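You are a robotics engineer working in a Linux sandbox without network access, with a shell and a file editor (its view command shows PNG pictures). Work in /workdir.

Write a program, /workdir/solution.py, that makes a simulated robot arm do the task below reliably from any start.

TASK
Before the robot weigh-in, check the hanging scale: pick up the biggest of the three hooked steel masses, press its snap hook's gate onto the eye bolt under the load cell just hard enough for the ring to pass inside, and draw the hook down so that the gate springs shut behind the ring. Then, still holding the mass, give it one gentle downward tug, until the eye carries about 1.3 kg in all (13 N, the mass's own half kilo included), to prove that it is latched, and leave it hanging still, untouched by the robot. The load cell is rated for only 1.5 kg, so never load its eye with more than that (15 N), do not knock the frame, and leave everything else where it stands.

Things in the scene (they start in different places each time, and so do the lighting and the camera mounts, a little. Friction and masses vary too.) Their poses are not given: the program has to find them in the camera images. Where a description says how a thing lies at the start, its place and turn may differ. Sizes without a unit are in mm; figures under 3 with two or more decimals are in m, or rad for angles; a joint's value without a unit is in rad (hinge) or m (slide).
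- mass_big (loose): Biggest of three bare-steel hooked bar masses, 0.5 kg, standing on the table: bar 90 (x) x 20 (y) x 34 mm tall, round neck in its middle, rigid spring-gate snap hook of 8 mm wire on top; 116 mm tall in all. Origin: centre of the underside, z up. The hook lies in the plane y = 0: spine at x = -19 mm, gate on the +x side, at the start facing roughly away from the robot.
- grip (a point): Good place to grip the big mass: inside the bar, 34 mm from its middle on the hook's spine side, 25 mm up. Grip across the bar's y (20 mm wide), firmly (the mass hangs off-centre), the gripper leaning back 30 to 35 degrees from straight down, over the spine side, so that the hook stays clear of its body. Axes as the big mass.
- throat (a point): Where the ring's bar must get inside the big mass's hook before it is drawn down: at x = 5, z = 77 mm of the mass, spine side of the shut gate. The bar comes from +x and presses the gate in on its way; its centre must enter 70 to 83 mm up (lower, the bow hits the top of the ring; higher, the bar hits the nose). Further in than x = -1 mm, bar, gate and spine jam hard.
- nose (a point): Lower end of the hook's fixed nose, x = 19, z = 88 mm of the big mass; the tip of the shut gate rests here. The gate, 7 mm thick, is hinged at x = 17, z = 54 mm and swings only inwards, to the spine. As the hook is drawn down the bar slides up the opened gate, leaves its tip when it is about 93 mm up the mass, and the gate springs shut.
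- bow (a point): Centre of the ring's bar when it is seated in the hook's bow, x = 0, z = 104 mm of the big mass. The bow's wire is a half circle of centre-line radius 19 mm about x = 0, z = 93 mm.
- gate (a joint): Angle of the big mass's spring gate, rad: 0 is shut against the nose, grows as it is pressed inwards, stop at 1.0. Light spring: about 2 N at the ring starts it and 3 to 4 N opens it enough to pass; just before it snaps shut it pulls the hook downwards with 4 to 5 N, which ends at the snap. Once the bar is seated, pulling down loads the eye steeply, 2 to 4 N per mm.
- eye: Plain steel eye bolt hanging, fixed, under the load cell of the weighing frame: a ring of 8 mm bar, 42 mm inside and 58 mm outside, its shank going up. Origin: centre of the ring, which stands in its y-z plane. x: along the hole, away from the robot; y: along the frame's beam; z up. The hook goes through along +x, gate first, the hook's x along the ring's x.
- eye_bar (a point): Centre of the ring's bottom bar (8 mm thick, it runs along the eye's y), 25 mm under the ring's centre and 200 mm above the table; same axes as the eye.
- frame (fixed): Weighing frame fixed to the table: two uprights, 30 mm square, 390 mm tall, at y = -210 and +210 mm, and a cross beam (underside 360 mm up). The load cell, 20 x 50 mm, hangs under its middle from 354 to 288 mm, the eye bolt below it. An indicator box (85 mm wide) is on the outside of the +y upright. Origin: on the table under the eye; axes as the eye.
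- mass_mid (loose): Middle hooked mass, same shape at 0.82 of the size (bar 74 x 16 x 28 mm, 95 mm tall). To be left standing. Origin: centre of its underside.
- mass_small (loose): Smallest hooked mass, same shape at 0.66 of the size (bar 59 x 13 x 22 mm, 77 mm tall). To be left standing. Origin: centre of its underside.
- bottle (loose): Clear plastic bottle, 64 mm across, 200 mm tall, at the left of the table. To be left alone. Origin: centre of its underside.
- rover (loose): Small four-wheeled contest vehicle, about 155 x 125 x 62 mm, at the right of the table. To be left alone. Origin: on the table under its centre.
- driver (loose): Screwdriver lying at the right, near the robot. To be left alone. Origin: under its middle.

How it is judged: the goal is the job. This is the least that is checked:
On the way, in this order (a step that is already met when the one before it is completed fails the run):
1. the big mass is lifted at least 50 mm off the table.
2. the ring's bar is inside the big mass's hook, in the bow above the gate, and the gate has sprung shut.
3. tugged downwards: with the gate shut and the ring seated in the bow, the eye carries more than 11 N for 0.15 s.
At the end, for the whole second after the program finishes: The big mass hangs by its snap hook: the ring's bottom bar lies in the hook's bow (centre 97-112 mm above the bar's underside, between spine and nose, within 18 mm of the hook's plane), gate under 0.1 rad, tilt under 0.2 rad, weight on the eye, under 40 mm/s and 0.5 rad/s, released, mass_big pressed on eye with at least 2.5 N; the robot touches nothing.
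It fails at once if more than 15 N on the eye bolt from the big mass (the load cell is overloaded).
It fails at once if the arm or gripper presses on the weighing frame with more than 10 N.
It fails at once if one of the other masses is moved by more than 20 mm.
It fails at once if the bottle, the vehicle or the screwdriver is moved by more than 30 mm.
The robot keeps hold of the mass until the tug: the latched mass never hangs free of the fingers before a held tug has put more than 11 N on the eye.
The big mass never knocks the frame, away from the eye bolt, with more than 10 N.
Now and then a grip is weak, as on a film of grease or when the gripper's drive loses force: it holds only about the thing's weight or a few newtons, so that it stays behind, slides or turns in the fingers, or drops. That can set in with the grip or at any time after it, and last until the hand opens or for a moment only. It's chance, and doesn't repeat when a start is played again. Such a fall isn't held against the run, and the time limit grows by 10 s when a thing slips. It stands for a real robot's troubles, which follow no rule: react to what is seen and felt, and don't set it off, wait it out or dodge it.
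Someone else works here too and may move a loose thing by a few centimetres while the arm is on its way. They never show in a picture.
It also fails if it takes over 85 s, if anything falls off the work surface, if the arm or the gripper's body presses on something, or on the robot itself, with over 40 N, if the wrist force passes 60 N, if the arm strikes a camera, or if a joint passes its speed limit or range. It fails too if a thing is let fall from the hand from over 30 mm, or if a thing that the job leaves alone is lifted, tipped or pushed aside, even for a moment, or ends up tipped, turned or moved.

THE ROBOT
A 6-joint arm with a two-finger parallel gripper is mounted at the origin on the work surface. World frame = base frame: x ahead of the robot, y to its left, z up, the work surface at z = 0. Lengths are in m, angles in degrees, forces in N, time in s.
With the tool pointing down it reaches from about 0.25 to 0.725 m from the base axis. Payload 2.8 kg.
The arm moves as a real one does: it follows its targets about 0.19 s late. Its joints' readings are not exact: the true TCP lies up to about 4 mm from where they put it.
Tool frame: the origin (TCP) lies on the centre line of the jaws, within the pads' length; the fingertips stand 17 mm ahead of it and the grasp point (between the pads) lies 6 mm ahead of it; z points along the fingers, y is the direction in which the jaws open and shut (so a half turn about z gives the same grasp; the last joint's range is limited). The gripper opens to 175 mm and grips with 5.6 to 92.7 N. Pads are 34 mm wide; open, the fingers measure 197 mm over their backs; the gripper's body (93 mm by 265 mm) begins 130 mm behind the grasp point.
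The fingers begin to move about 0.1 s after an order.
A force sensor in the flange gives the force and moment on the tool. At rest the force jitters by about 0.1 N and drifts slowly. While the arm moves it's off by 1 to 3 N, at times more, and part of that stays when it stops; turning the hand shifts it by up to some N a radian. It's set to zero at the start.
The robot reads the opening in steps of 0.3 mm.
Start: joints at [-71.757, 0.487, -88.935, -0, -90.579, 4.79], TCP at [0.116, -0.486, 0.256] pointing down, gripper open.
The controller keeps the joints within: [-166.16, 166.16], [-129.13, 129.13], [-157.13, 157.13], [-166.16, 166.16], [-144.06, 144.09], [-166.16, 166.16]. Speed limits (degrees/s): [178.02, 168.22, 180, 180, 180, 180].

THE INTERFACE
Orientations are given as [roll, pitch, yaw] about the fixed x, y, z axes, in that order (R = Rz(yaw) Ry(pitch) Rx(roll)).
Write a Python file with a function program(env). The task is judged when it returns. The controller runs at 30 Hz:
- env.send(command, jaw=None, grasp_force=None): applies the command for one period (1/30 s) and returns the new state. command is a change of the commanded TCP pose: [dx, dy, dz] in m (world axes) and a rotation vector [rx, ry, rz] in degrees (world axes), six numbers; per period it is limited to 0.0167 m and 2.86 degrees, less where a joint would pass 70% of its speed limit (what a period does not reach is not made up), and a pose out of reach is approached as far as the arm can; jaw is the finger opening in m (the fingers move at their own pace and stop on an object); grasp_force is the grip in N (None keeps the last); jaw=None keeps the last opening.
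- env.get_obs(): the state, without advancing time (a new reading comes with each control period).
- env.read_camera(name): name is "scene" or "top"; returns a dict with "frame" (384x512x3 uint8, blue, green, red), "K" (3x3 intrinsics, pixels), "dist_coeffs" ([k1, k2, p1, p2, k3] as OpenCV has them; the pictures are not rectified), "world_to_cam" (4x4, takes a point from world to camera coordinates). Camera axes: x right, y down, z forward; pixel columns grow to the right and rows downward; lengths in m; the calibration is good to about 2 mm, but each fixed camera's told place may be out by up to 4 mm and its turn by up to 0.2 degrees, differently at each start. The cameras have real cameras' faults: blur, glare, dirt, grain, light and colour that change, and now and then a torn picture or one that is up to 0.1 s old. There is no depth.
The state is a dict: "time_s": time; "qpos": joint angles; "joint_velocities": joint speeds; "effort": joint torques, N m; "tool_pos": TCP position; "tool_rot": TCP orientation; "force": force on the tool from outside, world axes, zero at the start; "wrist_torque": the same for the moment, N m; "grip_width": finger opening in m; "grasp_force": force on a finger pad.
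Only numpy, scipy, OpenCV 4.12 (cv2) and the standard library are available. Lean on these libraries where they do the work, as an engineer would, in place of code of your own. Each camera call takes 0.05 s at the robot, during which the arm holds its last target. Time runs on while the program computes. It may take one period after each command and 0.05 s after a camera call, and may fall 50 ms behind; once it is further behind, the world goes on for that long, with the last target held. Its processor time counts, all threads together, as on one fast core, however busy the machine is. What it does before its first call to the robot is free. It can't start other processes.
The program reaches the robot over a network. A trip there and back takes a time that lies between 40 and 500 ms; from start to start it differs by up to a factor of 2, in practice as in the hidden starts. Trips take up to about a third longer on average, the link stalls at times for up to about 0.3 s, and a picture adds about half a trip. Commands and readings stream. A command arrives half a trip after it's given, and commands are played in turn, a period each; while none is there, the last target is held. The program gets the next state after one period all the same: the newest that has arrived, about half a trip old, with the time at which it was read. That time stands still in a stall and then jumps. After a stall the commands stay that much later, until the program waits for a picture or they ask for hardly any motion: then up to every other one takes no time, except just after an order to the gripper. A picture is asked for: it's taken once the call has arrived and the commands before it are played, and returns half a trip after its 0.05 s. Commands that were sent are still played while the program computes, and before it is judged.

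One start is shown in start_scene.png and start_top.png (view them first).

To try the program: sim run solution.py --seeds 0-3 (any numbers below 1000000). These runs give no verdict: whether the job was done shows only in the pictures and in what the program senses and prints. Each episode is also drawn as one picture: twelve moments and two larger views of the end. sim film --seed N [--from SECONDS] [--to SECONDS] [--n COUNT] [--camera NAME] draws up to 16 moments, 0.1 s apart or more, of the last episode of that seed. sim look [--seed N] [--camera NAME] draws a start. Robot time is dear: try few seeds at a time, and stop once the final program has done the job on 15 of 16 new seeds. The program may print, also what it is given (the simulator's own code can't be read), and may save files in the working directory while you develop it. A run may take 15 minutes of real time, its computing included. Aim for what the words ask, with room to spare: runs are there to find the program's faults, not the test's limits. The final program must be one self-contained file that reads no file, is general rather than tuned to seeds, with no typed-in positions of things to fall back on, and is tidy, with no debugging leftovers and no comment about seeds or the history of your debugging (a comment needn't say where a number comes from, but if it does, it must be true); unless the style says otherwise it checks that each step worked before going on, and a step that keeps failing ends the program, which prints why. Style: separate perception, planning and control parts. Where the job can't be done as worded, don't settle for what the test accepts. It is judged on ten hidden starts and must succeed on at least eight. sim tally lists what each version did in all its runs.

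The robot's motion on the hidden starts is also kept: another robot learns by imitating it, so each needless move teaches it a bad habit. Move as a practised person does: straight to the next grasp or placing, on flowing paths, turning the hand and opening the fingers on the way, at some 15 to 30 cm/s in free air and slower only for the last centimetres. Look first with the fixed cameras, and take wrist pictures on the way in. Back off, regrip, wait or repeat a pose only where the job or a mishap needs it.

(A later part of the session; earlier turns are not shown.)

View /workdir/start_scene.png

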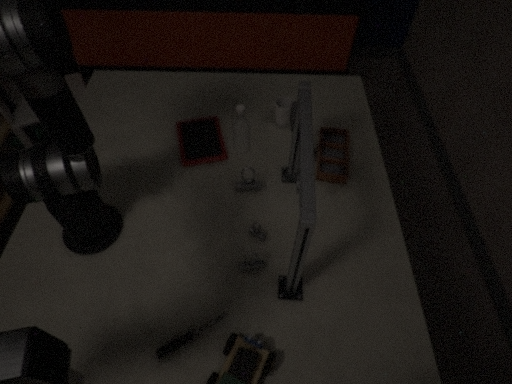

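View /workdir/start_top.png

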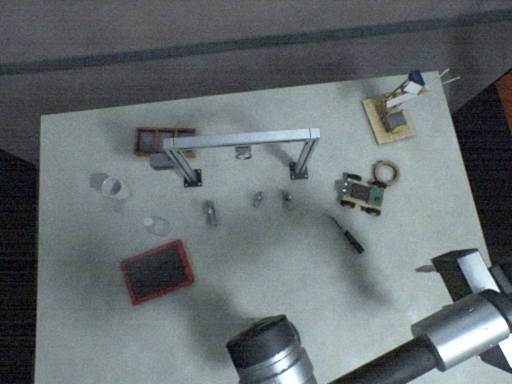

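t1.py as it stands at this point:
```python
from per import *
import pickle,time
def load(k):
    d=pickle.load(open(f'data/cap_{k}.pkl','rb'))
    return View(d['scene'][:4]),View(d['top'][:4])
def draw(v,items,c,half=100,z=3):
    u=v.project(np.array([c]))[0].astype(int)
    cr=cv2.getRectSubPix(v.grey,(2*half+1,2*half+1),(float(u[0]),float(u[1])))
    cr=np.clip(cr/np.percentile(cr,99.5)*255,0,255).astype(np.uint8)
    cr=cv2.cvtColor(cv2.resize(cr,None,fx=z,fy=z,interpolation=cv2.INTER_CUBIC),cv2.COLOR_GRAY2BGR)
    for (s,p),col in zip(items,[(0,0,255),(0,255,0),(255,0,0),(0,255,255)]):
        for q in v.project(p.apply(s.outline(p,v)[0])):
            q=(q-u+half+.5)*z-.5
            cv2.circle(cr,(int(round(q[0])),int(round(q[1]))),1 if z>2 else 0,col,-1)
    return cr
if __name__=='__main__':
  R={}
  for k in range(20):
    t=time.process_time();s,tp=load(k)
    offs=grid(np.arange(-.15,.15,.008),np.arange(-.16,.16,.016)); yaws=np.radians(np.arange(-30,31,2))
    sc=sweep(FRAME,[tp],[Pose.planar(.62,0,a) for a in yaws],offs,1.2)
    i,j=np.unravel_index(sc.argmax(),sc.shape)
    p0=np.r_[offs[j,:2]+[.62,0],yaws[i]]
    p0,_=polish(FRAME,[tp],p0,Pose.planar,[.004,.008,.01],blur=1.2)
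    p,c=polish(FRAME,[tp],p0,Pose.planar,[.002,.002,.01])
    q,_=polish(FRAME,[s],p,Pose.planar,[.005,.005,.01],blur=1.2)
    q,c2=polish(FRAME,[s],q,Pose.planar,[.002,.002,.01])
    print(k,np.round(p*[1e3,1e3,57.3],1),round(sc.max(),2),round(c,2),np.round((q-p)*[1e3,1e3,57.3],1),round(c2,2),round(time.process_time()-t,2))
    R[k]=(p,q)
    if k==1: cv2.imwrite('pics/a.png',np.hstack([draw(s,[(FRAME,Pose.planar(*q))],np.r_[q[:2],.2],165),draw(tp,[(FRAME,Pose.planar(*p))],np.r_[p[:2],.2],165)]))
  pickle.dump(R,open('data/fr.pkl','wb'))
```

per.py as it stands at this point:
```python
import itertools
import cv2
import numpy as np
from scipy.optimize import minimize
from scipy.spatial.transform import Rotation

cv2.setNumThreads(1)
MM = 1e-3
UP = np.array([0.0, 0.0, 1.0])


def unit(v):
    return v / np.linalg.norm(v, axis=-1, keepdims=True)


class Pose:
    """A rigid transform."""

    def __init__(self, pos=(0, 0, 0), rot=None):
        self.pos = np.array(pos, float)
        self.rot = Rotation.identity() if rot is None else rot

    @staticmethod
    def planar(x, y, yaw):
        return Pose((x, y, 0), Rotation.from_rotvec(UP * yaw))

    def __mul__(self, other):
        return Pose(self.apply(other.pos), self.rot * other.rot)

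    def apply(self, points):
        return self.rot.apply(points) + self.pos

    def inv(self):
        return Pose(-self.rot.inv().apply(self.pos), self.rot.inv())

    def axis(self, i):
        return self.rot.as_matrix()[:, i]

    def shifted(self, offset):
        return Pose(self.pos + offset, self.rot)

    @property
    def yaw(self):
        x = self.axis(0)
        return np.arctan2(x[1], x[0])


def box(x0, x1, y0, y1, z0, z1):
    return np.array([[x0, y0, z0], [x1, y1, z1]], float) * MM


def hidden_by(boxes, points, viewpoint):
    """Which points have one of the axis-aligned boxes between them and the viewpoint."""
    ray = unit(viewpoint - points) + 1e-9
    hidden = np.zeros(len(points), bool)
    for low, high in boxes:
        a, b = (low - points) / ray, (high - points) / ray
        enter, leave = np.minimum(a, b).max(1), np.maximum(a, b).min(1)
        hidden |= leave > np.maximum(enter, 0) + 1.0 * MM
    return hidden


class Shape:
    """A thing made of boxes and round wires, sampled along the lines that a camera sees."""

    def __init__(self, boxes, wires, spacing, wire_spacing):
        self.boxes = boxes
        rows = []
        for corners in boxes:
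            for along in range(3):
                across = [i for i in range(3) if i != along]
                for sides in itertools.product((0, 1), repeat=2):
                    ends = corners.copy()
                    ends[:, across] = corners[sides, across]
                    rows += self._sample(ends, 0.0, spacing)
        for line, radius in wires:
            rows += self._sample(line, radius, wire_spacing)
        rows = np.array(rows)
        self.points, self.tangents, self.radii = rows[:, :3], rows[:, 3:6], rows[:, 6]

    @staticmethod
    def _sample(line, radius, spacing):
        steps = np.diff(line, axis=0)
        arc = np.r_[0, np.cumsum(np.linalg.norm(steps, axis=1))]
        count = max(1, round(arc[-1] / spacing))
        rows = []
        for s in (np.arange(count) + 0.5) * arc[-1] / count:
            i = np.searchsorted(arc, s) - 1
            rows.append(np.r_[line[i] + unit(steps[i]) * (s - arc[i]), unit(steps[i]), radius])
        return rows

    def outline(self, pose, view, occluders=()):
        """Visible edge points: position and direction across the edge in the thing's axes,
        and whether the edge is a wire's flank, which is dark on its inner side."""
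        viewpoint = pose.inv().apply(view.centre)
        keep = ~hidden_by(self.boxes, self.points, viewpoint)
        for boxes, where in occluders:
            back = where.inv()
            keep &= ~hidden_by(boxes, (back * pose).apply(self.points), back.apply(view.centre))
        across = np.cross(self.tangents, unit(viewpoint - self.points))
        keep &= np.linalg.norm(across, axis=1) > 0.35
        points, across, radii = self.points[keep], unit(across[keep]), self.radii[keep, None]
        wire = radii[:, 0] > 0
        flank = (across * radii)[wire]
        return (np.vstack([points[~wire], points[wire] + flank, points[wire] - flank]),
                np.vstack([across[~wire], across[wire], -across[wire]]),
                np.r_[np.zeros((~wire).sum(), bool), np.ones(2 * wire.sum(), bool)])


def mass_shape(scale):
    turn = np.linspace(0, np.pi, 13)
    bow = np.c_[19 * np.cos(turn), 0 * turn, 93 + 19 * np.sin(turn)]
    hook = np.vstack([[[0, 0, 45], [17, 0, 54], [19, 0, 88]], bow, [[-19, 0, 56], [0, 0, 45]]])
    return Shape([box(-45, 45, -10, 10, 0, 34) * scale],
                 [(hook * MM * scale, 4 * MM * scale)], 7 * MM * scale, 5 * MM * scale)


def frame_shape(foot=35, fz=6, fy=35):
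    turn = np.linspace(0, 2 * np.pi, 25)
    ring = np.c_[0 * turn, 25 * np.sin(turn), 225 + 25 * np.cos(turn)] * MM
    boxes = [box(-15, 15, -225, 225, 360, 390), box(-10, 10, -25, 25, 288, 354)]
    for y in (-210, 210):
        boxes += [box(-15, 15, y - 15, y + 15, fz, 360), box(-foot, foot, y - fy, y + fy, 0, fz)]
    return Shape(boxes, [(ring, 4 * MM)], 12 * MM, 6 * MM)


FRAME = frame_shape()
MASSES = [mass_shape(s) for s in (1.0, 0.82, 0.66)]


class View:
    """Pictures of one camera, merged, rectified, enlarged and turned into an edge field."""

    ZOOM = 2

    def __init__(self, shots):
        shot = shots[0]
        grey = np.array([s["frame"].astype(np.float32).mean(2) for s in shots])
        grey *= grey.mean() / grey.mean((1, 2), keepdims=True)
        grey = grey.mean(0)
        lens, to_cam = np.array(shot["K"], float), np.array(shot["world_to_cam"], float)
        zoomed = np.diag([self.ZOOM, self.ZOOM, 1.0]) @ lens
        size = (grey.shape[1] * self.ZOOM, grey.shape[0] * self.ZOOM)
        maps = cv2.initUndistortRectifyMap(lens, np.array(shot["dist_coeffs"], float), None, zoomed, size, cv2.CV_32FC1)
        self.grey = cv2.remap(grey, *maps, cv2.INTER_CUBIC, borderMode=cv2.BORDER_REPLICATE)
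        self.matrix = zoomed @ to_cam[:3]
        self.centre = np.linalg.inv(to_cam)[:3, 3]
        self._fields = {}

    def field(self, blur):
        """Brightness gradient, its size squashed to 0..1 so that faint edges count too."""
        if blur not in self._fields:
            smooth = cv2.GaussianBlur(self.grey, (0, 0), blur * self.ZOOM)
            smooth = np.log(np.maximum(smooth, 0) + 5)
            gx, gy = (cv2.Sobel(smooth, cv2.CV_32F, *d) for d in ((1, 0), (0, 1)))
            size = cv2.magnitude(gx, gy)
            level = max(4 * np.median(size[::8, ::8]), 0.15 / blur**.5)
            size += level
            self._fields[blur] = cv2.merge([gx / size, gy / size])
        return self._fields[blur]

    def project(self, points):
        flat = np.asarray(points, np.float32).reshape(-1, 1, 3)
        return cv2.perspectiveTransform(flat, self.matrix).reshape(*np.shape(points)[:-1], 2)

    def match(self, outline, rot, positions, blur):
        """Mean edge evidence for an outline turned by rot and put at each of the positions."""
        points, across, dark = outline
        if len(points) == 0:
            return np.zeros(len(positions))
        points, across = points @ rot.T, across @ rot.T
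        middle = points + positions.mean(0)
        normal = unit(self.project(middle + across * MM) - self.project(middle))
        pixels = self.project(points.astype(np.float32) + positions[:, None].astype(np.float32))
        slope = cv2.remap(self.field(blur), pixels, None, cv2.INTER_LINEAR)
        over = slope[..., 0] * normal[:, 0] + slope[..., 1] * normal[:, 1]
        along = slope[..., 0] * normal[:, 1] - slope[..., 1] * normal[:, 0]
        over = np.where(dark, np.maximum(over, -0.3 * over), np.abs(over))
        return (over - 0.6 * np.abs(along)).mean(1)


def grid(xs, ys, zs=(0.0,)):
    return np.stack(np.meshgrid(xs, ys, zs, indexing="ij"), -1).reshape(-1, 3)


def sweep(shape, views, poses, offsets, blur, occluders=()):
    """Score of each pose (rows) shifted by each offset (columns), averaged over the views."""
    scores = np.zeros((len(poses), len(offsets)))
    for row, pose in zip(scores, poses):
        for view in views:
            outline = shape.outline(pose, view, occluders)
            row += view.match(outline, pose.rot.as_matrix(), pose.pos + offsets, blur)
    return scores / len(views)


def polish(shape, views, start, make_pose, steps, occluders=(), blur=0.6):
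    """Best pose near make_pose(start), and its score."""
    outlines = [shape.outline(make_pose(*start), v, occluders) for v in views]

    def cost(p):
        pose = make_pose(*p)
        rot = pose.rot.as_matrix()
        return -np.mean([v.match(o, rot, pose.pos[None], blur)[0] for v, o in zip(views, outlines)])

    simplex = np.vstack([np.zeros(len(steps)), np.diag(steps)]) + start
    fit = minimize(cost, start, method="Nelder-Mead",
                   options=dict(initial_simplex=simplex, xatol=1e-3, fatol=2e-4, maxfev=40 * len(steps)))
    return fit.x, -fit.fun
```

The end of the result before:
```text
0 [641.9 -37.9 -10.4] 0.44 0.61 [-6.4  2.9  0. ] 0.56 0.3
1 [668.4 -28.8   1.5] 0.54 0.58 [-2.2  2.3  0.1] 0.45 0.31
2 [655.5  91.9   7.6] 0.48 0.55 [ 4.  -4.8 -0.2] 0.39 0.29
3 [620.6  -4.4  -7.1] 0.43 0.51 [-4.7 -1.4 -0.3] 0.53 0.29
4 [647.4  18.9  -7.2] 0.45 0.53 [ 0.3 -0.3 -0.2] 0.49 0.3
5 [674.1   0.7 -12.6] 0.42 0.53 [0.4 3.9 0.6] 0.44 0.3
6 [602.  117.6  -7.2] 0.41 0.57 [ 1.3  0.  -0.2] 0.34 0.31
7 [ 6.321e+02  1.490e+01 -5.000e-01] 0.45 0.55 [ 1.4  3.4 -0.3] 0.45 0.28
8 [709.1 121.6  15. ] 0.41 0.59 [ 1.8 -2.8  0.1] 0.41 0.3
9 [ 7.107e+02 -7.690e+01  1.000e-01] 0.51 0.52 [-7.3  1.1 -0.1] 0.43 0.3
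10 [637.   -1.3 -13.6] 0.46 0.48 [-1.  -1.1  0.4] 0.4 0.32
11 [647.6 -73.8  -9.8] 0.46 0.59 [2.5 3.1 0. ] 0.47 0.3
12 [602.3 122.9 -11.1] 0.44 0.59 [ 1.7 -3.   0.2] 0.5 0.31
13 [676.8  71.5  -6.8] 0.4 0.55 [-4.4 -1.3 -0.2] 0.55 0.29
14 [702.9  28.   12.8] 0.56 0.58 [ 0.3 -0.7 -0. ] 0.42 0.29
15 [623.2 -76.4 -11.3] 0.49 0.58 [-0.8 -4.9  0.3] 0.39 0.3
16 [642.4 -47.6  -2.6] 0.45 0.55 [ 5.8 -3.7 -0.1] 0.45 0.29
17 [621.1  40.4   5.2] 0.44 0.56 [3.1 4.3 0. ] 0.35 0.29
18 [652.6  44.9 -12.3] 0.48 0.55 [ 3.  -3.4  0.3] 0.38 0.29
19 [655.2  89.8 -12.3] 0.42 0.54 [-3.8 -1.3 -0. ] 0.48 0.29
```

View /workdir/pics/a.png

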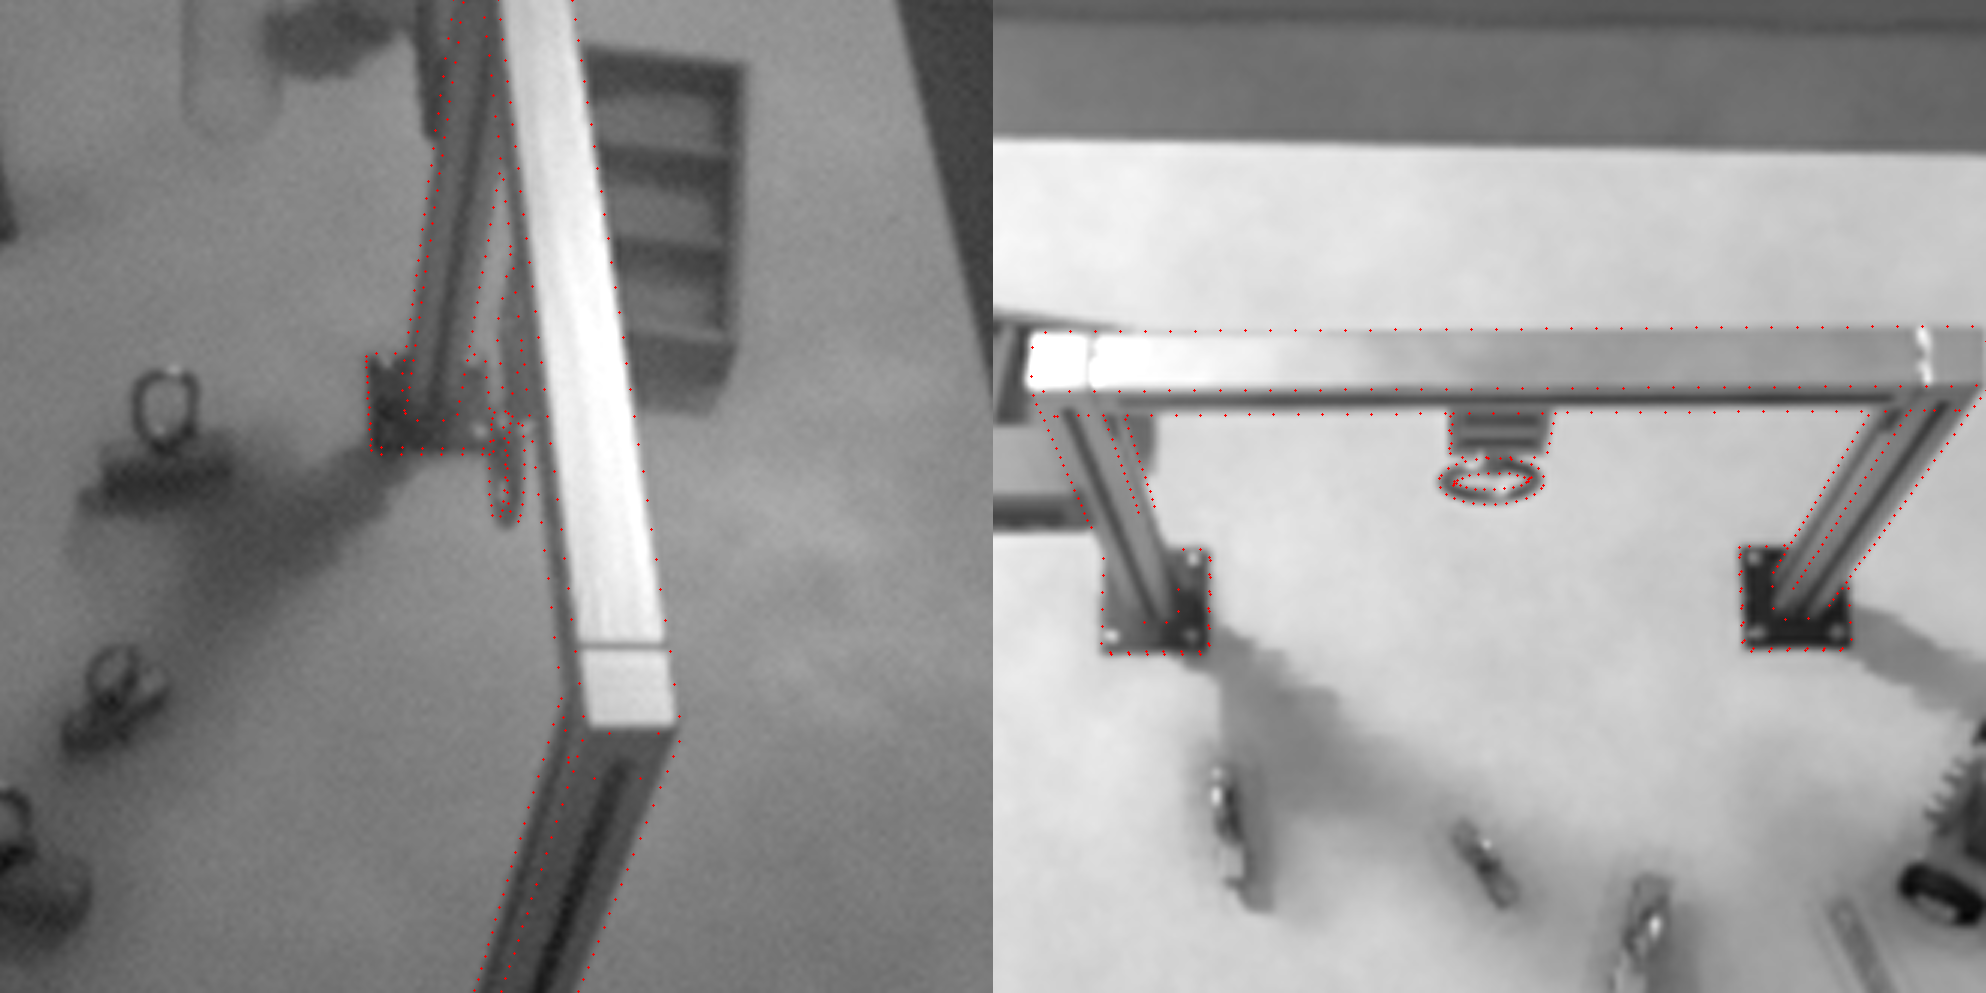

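```bash
cd /workdir; cat > t2.py <<'E'
from t1 import *
R=pickle.load(open('data/fr.pkl','rb'));ims=[];M={}
def shift(v,d):
    T=np.eye(4);T[:3,3]=d;v.matrix=v.matrix@T;v.centre=v.centre-d
for k in range(20):
    s,tp=load(k);p,q=R[k];m=(p+q)/2;F=Pose.planar(*m);occ=[(FRAME.boxes,F)]
    shift(tp,np.r_[(p-m)[:2],0]);shift(s,np.r_[(q-m)[:2],0])
    t=time.process_time()
    offs=grid(np.arange(-.12,.12,.005),np.arange(-.3,.3,.005)); yaws=np.radians(np.arange(-48,49,12))
    res=[];it=[]
    for sh in MASSES:
        sc=sweep(sh,[s,tp],[Pose.planar(.48,0,a) for a in yaws],offs,.8)
        best=sc.max(0).copy();c=[]
        for n in range(4):
            j=best.argmax();i=sc[:,j].argmax()
            x,v=polish(sh,[s,tp],np.r_[offs[j,:2]+[.48,0],yaws[i]],Pose.planar,[.002,.002,.08],occ)
            c.append((v,x));best[np.linalg.norm(offs-offs[j],axis=1)<.03]=-1
        c.sort(key=lambda a:-a[0]);res.append(c)
    best=max((cc for cc in itertools.product(*res) if all(np.linalg.norm(a[1][:2]-b[1][:2])>.035 for a,b in itertools.combinations(cc,2))),key=lambda cc:sum(a[0] for a in cc))
    t=time.process_time()-t
    x=best[0][1]
    a,va=polish(MASSES[0],[s],x,Pose.planar,[.002,.002,.08],occ);b,vb=polish(MASSES[0],[tp],x,Pose.planar,[.002,.002,.08],occ)
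    np.set_printoptions(suppress=True,precision=1)
    print(k,x*[1e3,1e3,57.3],[round(a[0],2) for a in best],[round(c[0],2) for c in res[0]],(a-x)*[1e3,1e3,57.3],(b-x)*[1e3,1e3,57.3],round(va,2),round(vb,2),round(t,2),[ (c[1]*[1e3,1e3,57.3]).round() for c in best[1:]])
    it=[(sh,Pose.planar(*c[1])) for sh,c in zip(MASSES,best)]
    ims.append(np.hstack([draw(v,it,np.r_[x[:2],.05],40,3) for v in (s,tp)]))
    M[k]=x
pickle.dump(M,open('data/ms.pkl','wb'))
cv2.imwrite('pics/a.png',np.vstack([np.hstack(ims[i:i+4]) for i in range(0,20,4)]))
E
OMP_NUM_THREADS=1 python3 t2.py | sed 's/np.float64//g;s/np.float32//g'
```

View /workdir/pics/a.png

```text
0 [491.  197.3 -18.1] [(0.34), (0.32), (0.34)] [(0.34), (0.24), (0.24), (0.24)] [-0.9  1.2  0.1] [ 0.3 -0.2 -0.1] 0.43 0.25 0.92 [array([375., 294.,  15.]), array([490., -22., -11.])]
1 [ 437.8 -132.4  -11.3] [(0.31), (0.42), (0.35)] [(0.31), (0.3), (0.25), (0.21)] [ 0.7 -2.1 -0.7] [-0.5  0.8  1.1] 0.39 0.28 0.91 [array([511., 122.,   9.]), array([489., -34.,  36.])]
2 [479.9  46.1   0.8] [(0.4), (0.31), (0.43)] [(0.4), (0.27), (0.25), (0.23)] [-0.   1.3 -4.3] [ 1.7 -1.9  6.2] 0.38 0.45 0.93 [array([ 496., -138.,   -3.]), array([476., 153., -14.])]
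3 [502.8 171.1   7. ] [(0.34), (0.29), (0.32)] [(0.34), (0.29), (0.28), (0.21)] [ 0.7 -0.4 -1.3] [-1.8  1.1  2.9] 0.43 0.27 0.89 [array([466.,  48., -40.]), array([ 578., -234.,  -32.])]
4 [420.7 148.8 -16.6] [(0.35), (0.38), (0.31)] [(0.35), (0.31), (0.29), (0.2)] [ 0.  -2.2 -0.5] [ 1.3  4.2 -1.5] 0.48 0.32 0.87 [array([442.,  15., -11.]), array([ 506., -166.,   34.])]
5 [493.   48.8 -13.4] [(0.33), (0.41), (0.39)] [(0.33), (0.31), (0.24), (0.23)] [-0.2 -0.5 -0.7] [-1.9  0.7  0.8] 0.3 0.37 0.86 [array([ 502., -135.,   12.]), array([468., 142., -12.])]
6 [ 485.9 -188.5    9.5] [(0.3), (0.33), (0.39)] [(0.3), (0.28), (0.27), (0.27)] [-0.9  0.6  3.9] [ 0.6 -0.1  0.7] 0.2 0.42 0.86 [array([ 569., -113.,  -10.]), array([492.,  26.,  14.])]
7 [477.1 139.2  -4.5] [(0.46), (0.32), (0.42)] [(0.46), (0.28), (0.26), (0.24)] [0.1 0.4 1.5] [-1.7  0.1  0.5] 0.47 0.45 0.86 [array([ 480., -103.,   24.]), array([518.,  43.,   7.])]
8 [488.4 178.6 -16.3] [(0.29), (0.28), (0.33)] [(0.29), (0.26), (0.21), (0.2)] [0.4 0.7 0.4] [-5.4  2.4  1.1] 0.28 0.34 0.87 [array([377., 283.,  13.]), array([492., -38.,  -4.])]
9 [468.8  31.5  14.9] [(0.37), (0.37), (0.41)] [(0.37), (0.28), (0.22), (0.21)] [ 0.7 -0.4 -0.3] [-2.9  6.3 -0.7] 0.47 0.36 0.87 [array([458., 149., -13.]), array([ 428., -307.,   72.])]
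10 [ 474.3 -187.4  -13.8] [(0.3), (0.25), (0.34)] [(0.3), (0.24), (0.23), (0.19)] [ 0.4  0.3 -0.5] [-1.5 -1.2 -2.6] 0.29 0.34 0.89 [array([524., 141.,  20.]), array([ 596., -212.,  -45.])]
11 [444.2 127.6  10.8] [(0.38), (0.31), (0.29)] [(0.38), (0.28), (0.24), (0.23)] [ 0.2 -1.1  0.5] [-0.2  0.9  2. ] 0.39 0.38 0.89 [array([ 485., -146.,   -2.]), array([383., 289.,  15.])]
12 [364.7 301.1  12.8] [(0.32), (0.28), (0.42)] [(0.32), (0.29), (0.27), (0.27)] [0.1 0.8 0.5] [-3.3 -3.1  2. ] 0.27 0.42 0.9 [array([ 431., -107.,   23.]), array([572., -87., -34.])]
13 [465.9  45.4 -20.2] [(0.35), (0.35), (0.28)] [(0.35), (0.32), (0.26), (0.24)] [-0.4 -1.6  0.3] [ 0.6  0.5 -0.1] 0.42 0.32 0.88 [array([496., 126.,  20.]), array([381., 288.,  14.])]
14 [522.2 189.5  11.5] [(0.33), (0.33), (0.36)] [(0.33), (0.28), (0.26), (0.22)] [-0.  -0.6 -1.3] [-6.7  2.2  1.8] 0.43 0.28 0.91 [array([ 474., -174.,  -36.]), array([452.,  34.,   6.])]
15 [500.5 199.9  -4.5] [(0.3), (0.29), (0.33)] [(0.34), (0.3), (0.25), (0.22)] [-0.1  1.3  1. ] [-2.9  0.1 -0.4] 0.28 0.35 0.89 [array([360., 298.,  14.]), array([ 573., -290.,  -50.])]
16 [ 515.7 -119.     4.3] [(0.35), (0.37), (0.4)] [(0.35), (0.28), (0.27), (0.25)] [ 0.2 -1.9 -1.7] [ 0.1  0.6 -0.5] 0.36 0.37 0.89 [array([495., -41.,  -5.]), array([450., 111., -46.])]
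17 [508.   -1.1  14.6] [(0.33), (0.35), (0.32)] [(0.36), (0.33), (0.22), (0.21)] [-0.9  1.4  1.9] [ 0.9 -0.8  0.4] 0.3 0.38 0.93 [array([606., 258.,  20.]), array([597., 221.,   5.])]
18 [480.  -85.8   3.8] [(0.31), (0.35), (0.36)] [(0.31), (0.29), (0.28), (0.22)] [-0.2  0.3  1. ] [ 0.8 -0.1 -0.2] 0.16 0.47 0.92 [array([524.,  -5.,   4.]), array([497., 121., -34.])]
19 [469.2  31.7   2.5] [(0.37), (0.35), (0.36)] [(0.37), (0.31), (0.27), (0.24)] [-0.3 -1.9 -1.6] [-1.2  1.3  0.8] 0.41 0.34 0.89 [array([368., 303.,  13.]), array([ 591., -140.,  -15.])]
```

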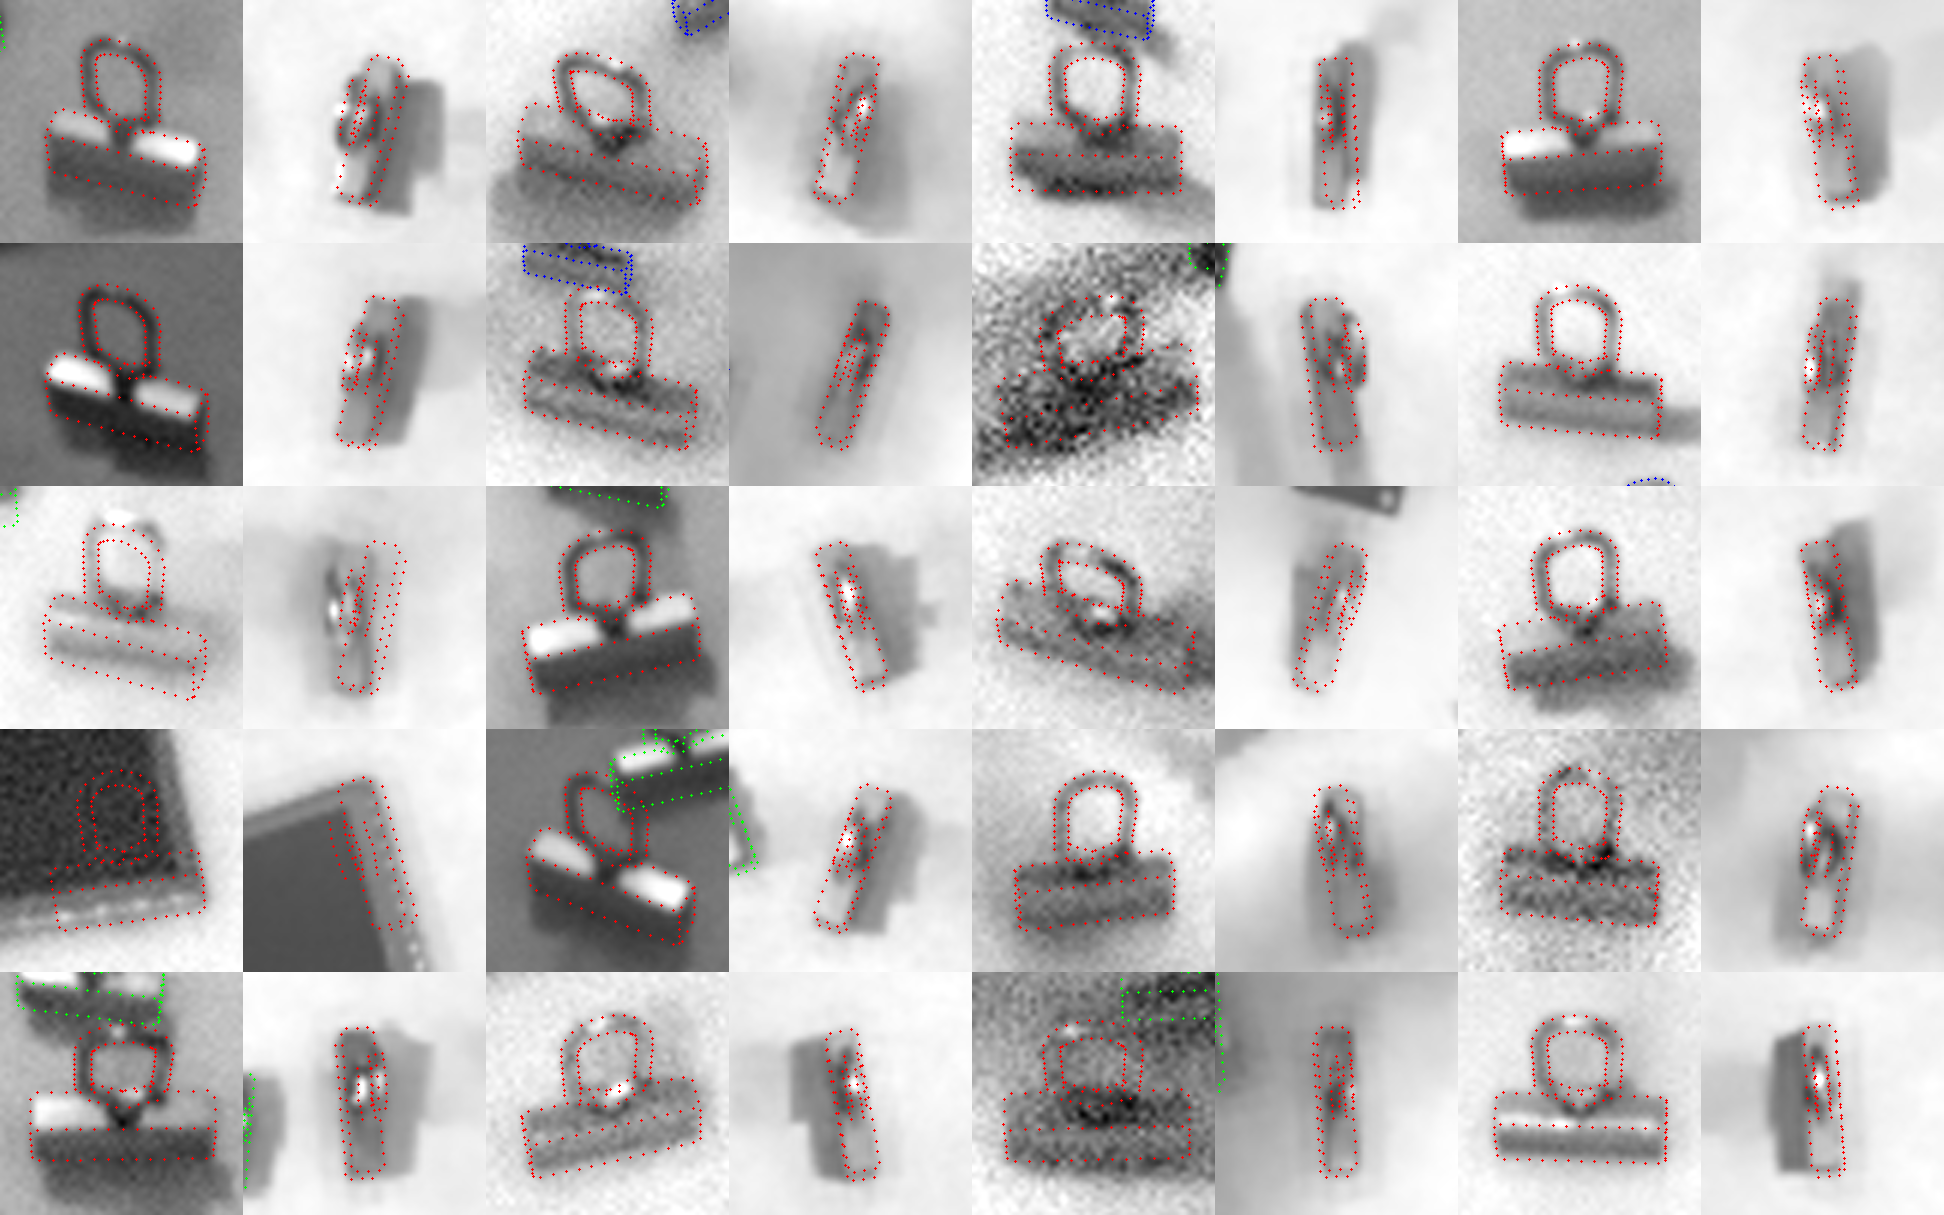

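```bash
cd /workdir; python3 - <<'E'
s=open('per.py').read()
s=s.replace('''    def outline(self, pose, view, occluders=()):''','''    def outline(self, pose, view):''')
s=s.replace('''        for boxes, where in occluders:
            back = where.inv()
            keep &= ~hidden_by(boxes, (back * pose).apply(self.points), back.apply(view.centre))
''','')
s=s.replace(', occluders=()','').replace(', occluders)',')')
s=s.replace('''        grey = np.array([s["frame"].astype(np.float32).mean(2) for s in shots])
        grey *= grey.mean() / grey.mean((1, 2), keepdims=True)
        grey = grey.mean(0)
''','''        colour = np.mean([s["frame"] for s in shots], axis=0, dtype=np.float32)
        grey = colour.mean(2)
''')
s=s.replace('''        self.matrix =''','''        tint = cv2.GaussianBlur(colour, (0, 0), 1.2) + 3
        tint /= tint.mean(2, keepdims=True)
        tint = np.linalg.norm(tint - np.median(tint[96:288:4, 128:384:4], axis=(0, 1)), axis=2)
        self.coloured = cv2.remap(cv2.dilate((tint > TINT).astype(np.uint8), np.ones((5, 5))), *maps, cv2.INTER_NEAREST)
        self.ignored = np.zeros(self.grey.shape, np.uint8)
        self.matrix =''')
s=s.replace('''            size += level
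''','''            size += level
            size[self.ignored > 0] = np.inf
''').replace("max(4 * np.median(size[::8, ::8]), 0.15 / blur**.5)","max(LV * np.median(size[192:576:4, 256:768:4]), LM)")
s=s.replace('''    def project(''','''    def ignore_all_but_masses(self, frame):
        for low, high in FRAME.boxes:
            corners = self.project(frame.apply(grid(*zip(low, high))))
            cv2.fillConvexPoly(self.ignored, cv2.convexHull(np.rint(corners).astype(np.int32)), 1)
        self.ignored = cv2.dilate(self.ignored, np.ones((7, 7))) | self.coloured
        self._fields = {}

    def project(''')
s=s.replace('''        return (over - 0.6 * np.abs(along)).mean(1)
''','''        evidence = over - AL * np.abs(along)
        part = 2 * dark + (np.abs(outline[1][:, 0]) > 0.7)
        members = (part[:, None] == np.unique(part)).astype(np.float32)
        count = members.sum(0)
        weight = count**WP * np.where(np.unique(part)>1,HW,1)
        return np.log(np.maximum(evidence @ (members / count), -0.1) + CC) @ (weight / weight.sum()) - np.log(CC)
''')
s=s.replace("MM = 1e-3\n","MM = 1e-3\nimport os\nTINT,LV,LM,AL,WP,CC,HW=eval(os.environ.get('P','.35,2.5,.05,.6,.5,.3,1'))\n")
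open('per.py','w').write(s)
s=open('t2.py').read()
s=s.replace(",occ)",")").replace("    t=time.process_time()\n","    t=time.process_time();s.ignore_all_but_masses(F);tp.ignore_all_but_masses(F)\n")
open('t2.py','w').write(s)
E
OMP_NUM_THREADS=1 python3 t1.py;OMP_NUM_THREADS=1 python3 t2.py | sed 's/np.float64//g;s/np.float32//g;s/array//g'
```

View /workdir/pics/a.png

```text
0 [642.  -37.6 -10.6] 0.9 1.2 [-7.9  3.1  0.7] 1.19 0.34
1 [668.8 -28.5   1.3] 1.04 1.16 [-2.3  1.9  0.3] 1.04 0.29
2 [655.5  92.1   7.6] 1.01 1.16 [ 4.1 -5.2 -0.2] 1.0 0.31
3 [620.8  -4.4  -7. ] 0.94 1.09 [-5.5 -1.7 -0.5] 1.17 0.31
4 [647.6  18.9  -7.2] 0.99 1.12 [ 0.5  0.1 -0.3] 1.18 0.31
5 [674.1   0.8 -12.6] 0.87 1.11 [0.4 4.6 0.6] 1.12 0.3
6 [601.9 117.4  -7.1] 0.88 1.15 [ 0.9  0.4 -0.2] 0.99 0.32
7 [ 6.322e+02  1.490e+01 -5.000e-01] 0.97 1.14 [ 1.2  4.  -0.2] 1.03 0.29
8 [709.3 121.5  15. ] 0.87 1.18 [ 2.  -1.4  0.1] 0.91 0.29
9 [ 7.107e+02 -7.680e+01  1.000e-01] 1.05 1.11 [-7.1  1.2 -0. ] 1.06 0.3
10 [637.   -1.6 -13.6] 0.98 1.07 [-1.1 -0.7  0.5] 1.07 0.29
11 [647.4 -73.5  -9.9] 0.97 1.18 [2.6 2.5 0.2] 1.17 0.27
12 [601.7 122.5 -11.2] 0.88 1.14 [ 2.3 -4.5  0.3] 1.13 0.28
13 [676.8  71.6  -6.8] 0.85 1.14 [-4.6 -1.9 -0.1] 1.17 0.28
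14 [702.6  27.7  13. ] 1.09 1.18 [ 0.2 -0.8 -0.1] 0.98 0.27
15 [622.7 -77.2 -11.5] 1.04 1.18 [-0.1 -3.4  0.5] 1.07 0.31
16 [642.8 -47.5  -2.7] 0.97 1.14 [ 6.  -4.1 -0. ] 1.12 0.29
17 [620.8  40.    5.2] 0.92 1.12 [ 3.1  2.2 -0.1] 0.9 0.31
18 [653.   44.9 -12.3] 1.03 1.17 [ 2.7 -3.2  0.3] 0.98 0.31
19 [655.1  89.7 -12.2] 0.89 1.15 [-4.3 -3.1  0.1] 1.11 0.31
0 [490.8 197.2 -18.3] [(0.9), (0.75), (0.88)] [(0.9), (0.67), (0.66), (0.64)] [-0.   0.8 -0.1] [-0.2  0.   0.3] 1.08 0.73 1.16 [([ 484., -119.,  -12.]), ([490., -21., -11.])]
1 [ 439.  -138.4    0.5] [(0.82), (1.0), (0.87)] [(0.82), (0.82), (0.61), (0.6)] [ -0.9   3.6 -13.7] [-6.7 -1.4  3.7] 0.99 0.86 0.98 [([511., 122.,   8.]), ([489., -35.,  34.])]
2 [479.7  46.1   0.7] [(0.98), (0.84), (1.01)] [(0.98), (0.79), (0.66), (0.65)] [ 0.2  1.5 -4. ] [-1.3 -2.8  5.4] 1.0 1.01 0.95 [([ 496., -138.,   -2.]), ([476., 153., -14.])]
3 [502.  172.5   9.9] [(0.86), (0.81), (0.68)] [(0.86), (0.79), (0.65), (0.6)] [ 1.7 -2.2 -3.1] [-1.6 -0.1 -0.4] 1.03 0.75 0.96 [([466.,  48., -37.]), ([ 459., -201.,  -11.])]
4 [421.  150.8 -18.4] [(0.89), (1.0), (0.86)] [(0.89), (0.89), (0.68), (0.65)] [-0.2 -4.2  1.6] [ 1.   2.4 -0.1] 1.13 0.85 0.96 [([442.,  15., -10.]), ([ 506., -166.,   34.])]
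5 [493.4  40.8  -2.1] [(0.84), (0.97), (0.98)] [(0.84), (0.77), (0.62), (0.61)] [-0.  -2.7  1.9] [-1.5  0.2 -2.1] 0.77 0.93 0.96 [([ 501., -136.,   12.]), ([468., 142., -12.])]
6 [ 485.7 -188.3   12.2] [(0.82), (0.8), (0.93)] [(0.82), (0.72), (0.65), (0.63)] [-0.5  0.2  1.3] [ 0.5 -0.3 -1.8] 0.72 0.94 0.95 [([495., 162., -22.]), ([492.,  25.,  13.])]
7 [477.3 139.9  -3.6] [(0.98), (0.84), (0.97)] [(0.98), (0.67), (0.66), (0.56)] [ 0.3 -1.1  3.9] [-1.9  0.1  0.3] 1.04 0.95 0.94 [([ 480., -103.,   23.]), ([518.,  41.,   9.])]
8 [488.5 178.9 -16.7] [(0.82), (0.66), (0.82)] [(0.82), (0.64), (0.56), (0.55)] [0.7 0.5 2.3] [ 0.  -0.1 -0.2] 0.83 0.82 0.95 [([ 428., -169.,  -20.]), ([492., -36.,  -7.])]
9 [468.8  25.    7.8] [(0.87), (0.92), (0.9)] [(0.87), (0.81), (0.61), (0.61)] [0.  5.7 6.1] [ 0.9 -1.8  5.9] 1.1 0.94 0.96 [([457., 149., -13.]), ([ 430., -303.,   66.])]
10 [ 474.2 -187.2  -13.6] [(0.84), (0.74), (0.89)] [(0.84), (0.73), (0.59), (0.52)] [ 0.4 -0.1 -0.7] [-1.5 -0.2  0.1] 0.86 0.85 0.92 [([434., -23., -14.]), ([520., 144.,   6.])]
11 [443.3 127.1  13.7] [(0.96), (0.84), (0.67)] [(0.96), (0.69), (0.69), (0.55)] [ 0.3 -0.8 -2.2] [-0.3  0.4  1.6] 1.04 0.9 0.94 [([ 485., -147.,   -1.]), ([480.,  99.,  26.])]
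12 [490.3  32.7 -24. ] [(0.78), (0.77), (0.73)] [(0.78), (0.71), (0.66), (0.61)] [-0.4 -0.2  0.9] [ 2.5  0.8 -2.8] 0.71 0.94 0.97 [([ 438., -131.,   13.]), ([ 515., -299.,    2.])]
13 [466.   45.1 -20.5] [(0.89), (0.86), (0.8)] [(0.89), (0.85), (0.72), (0.69)] [-0.5 -1.1  0.9] [0.3 0.5 0.4] 1.03 0.79 0.93 [([496., 129.,  11.]), ([ 444., -186.,    5.])]
14 [521.5 191.8   9.7] [(0.89), (0.84), (0.92)] [(0.89), (0.79), (0.69), (0.62)] [-0.5 -3.3  2.8] [-0.9  0.9  2.5] 1.08 0.76 0.95 [([ 474., -174.,  -36.]), ([452.,  33.,   7.])]
15 [499.4 200.9  -4.5] [(0.85), (0.78), (0.68)] [(0.85), (0.85), (0.6), (0.54)] [ 0.6 -0.5  0.8] [-1.6 -0.2 -0.2] 0.89 0.87 0.95 [([479., -31., -18.]), ([ 464., -115.,   21.])]
16 [ 515.9 -122.2    2.5] [(0.89), (0.83), (0.93)] [(0.89), (0.82), (0.77), (0.64)] [ 0.2  0.5 -2. ] [-2.4 -1.   3.3] 1.0 0.85 0.97 [([494., -38.,   0.]), ([450., 110., -47.])]
17 [507.2   4.2  11.3] [(0.83), (0.77), (0.85)] [(0.83), (0.63), (0.6), (0.54)] [-0.4 -2.6  6.3] [ -2.2   1.4 -10.9] 0.86 0.98 0.96 [([ 496., -151.,    6.]), ([446., 131.,  21.])]
18 [480.1 -85.7   3.9] [(0.8), (0.87), (0.89)] [(0.8), (0.69), (0.65), (0.52)] [-0.2  0.1  0.5] [ 0.6 -0.   0.4] 0.56 1.05 0.97 [([525.,  -5.,   4.]), ([497., 122., -33.])]
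19 [469.   30.8   1.9] [(0.91), (0.73), (0.83)] [(0.91), (0.65), (0.63), (0.63)] [-0.1 -0.7 -1.5] [-0.1  0.1  0.7] 0.99 0.84 0.96 [([435., 179.,   9.]), ([ 469., -178.,  -26.])]
```

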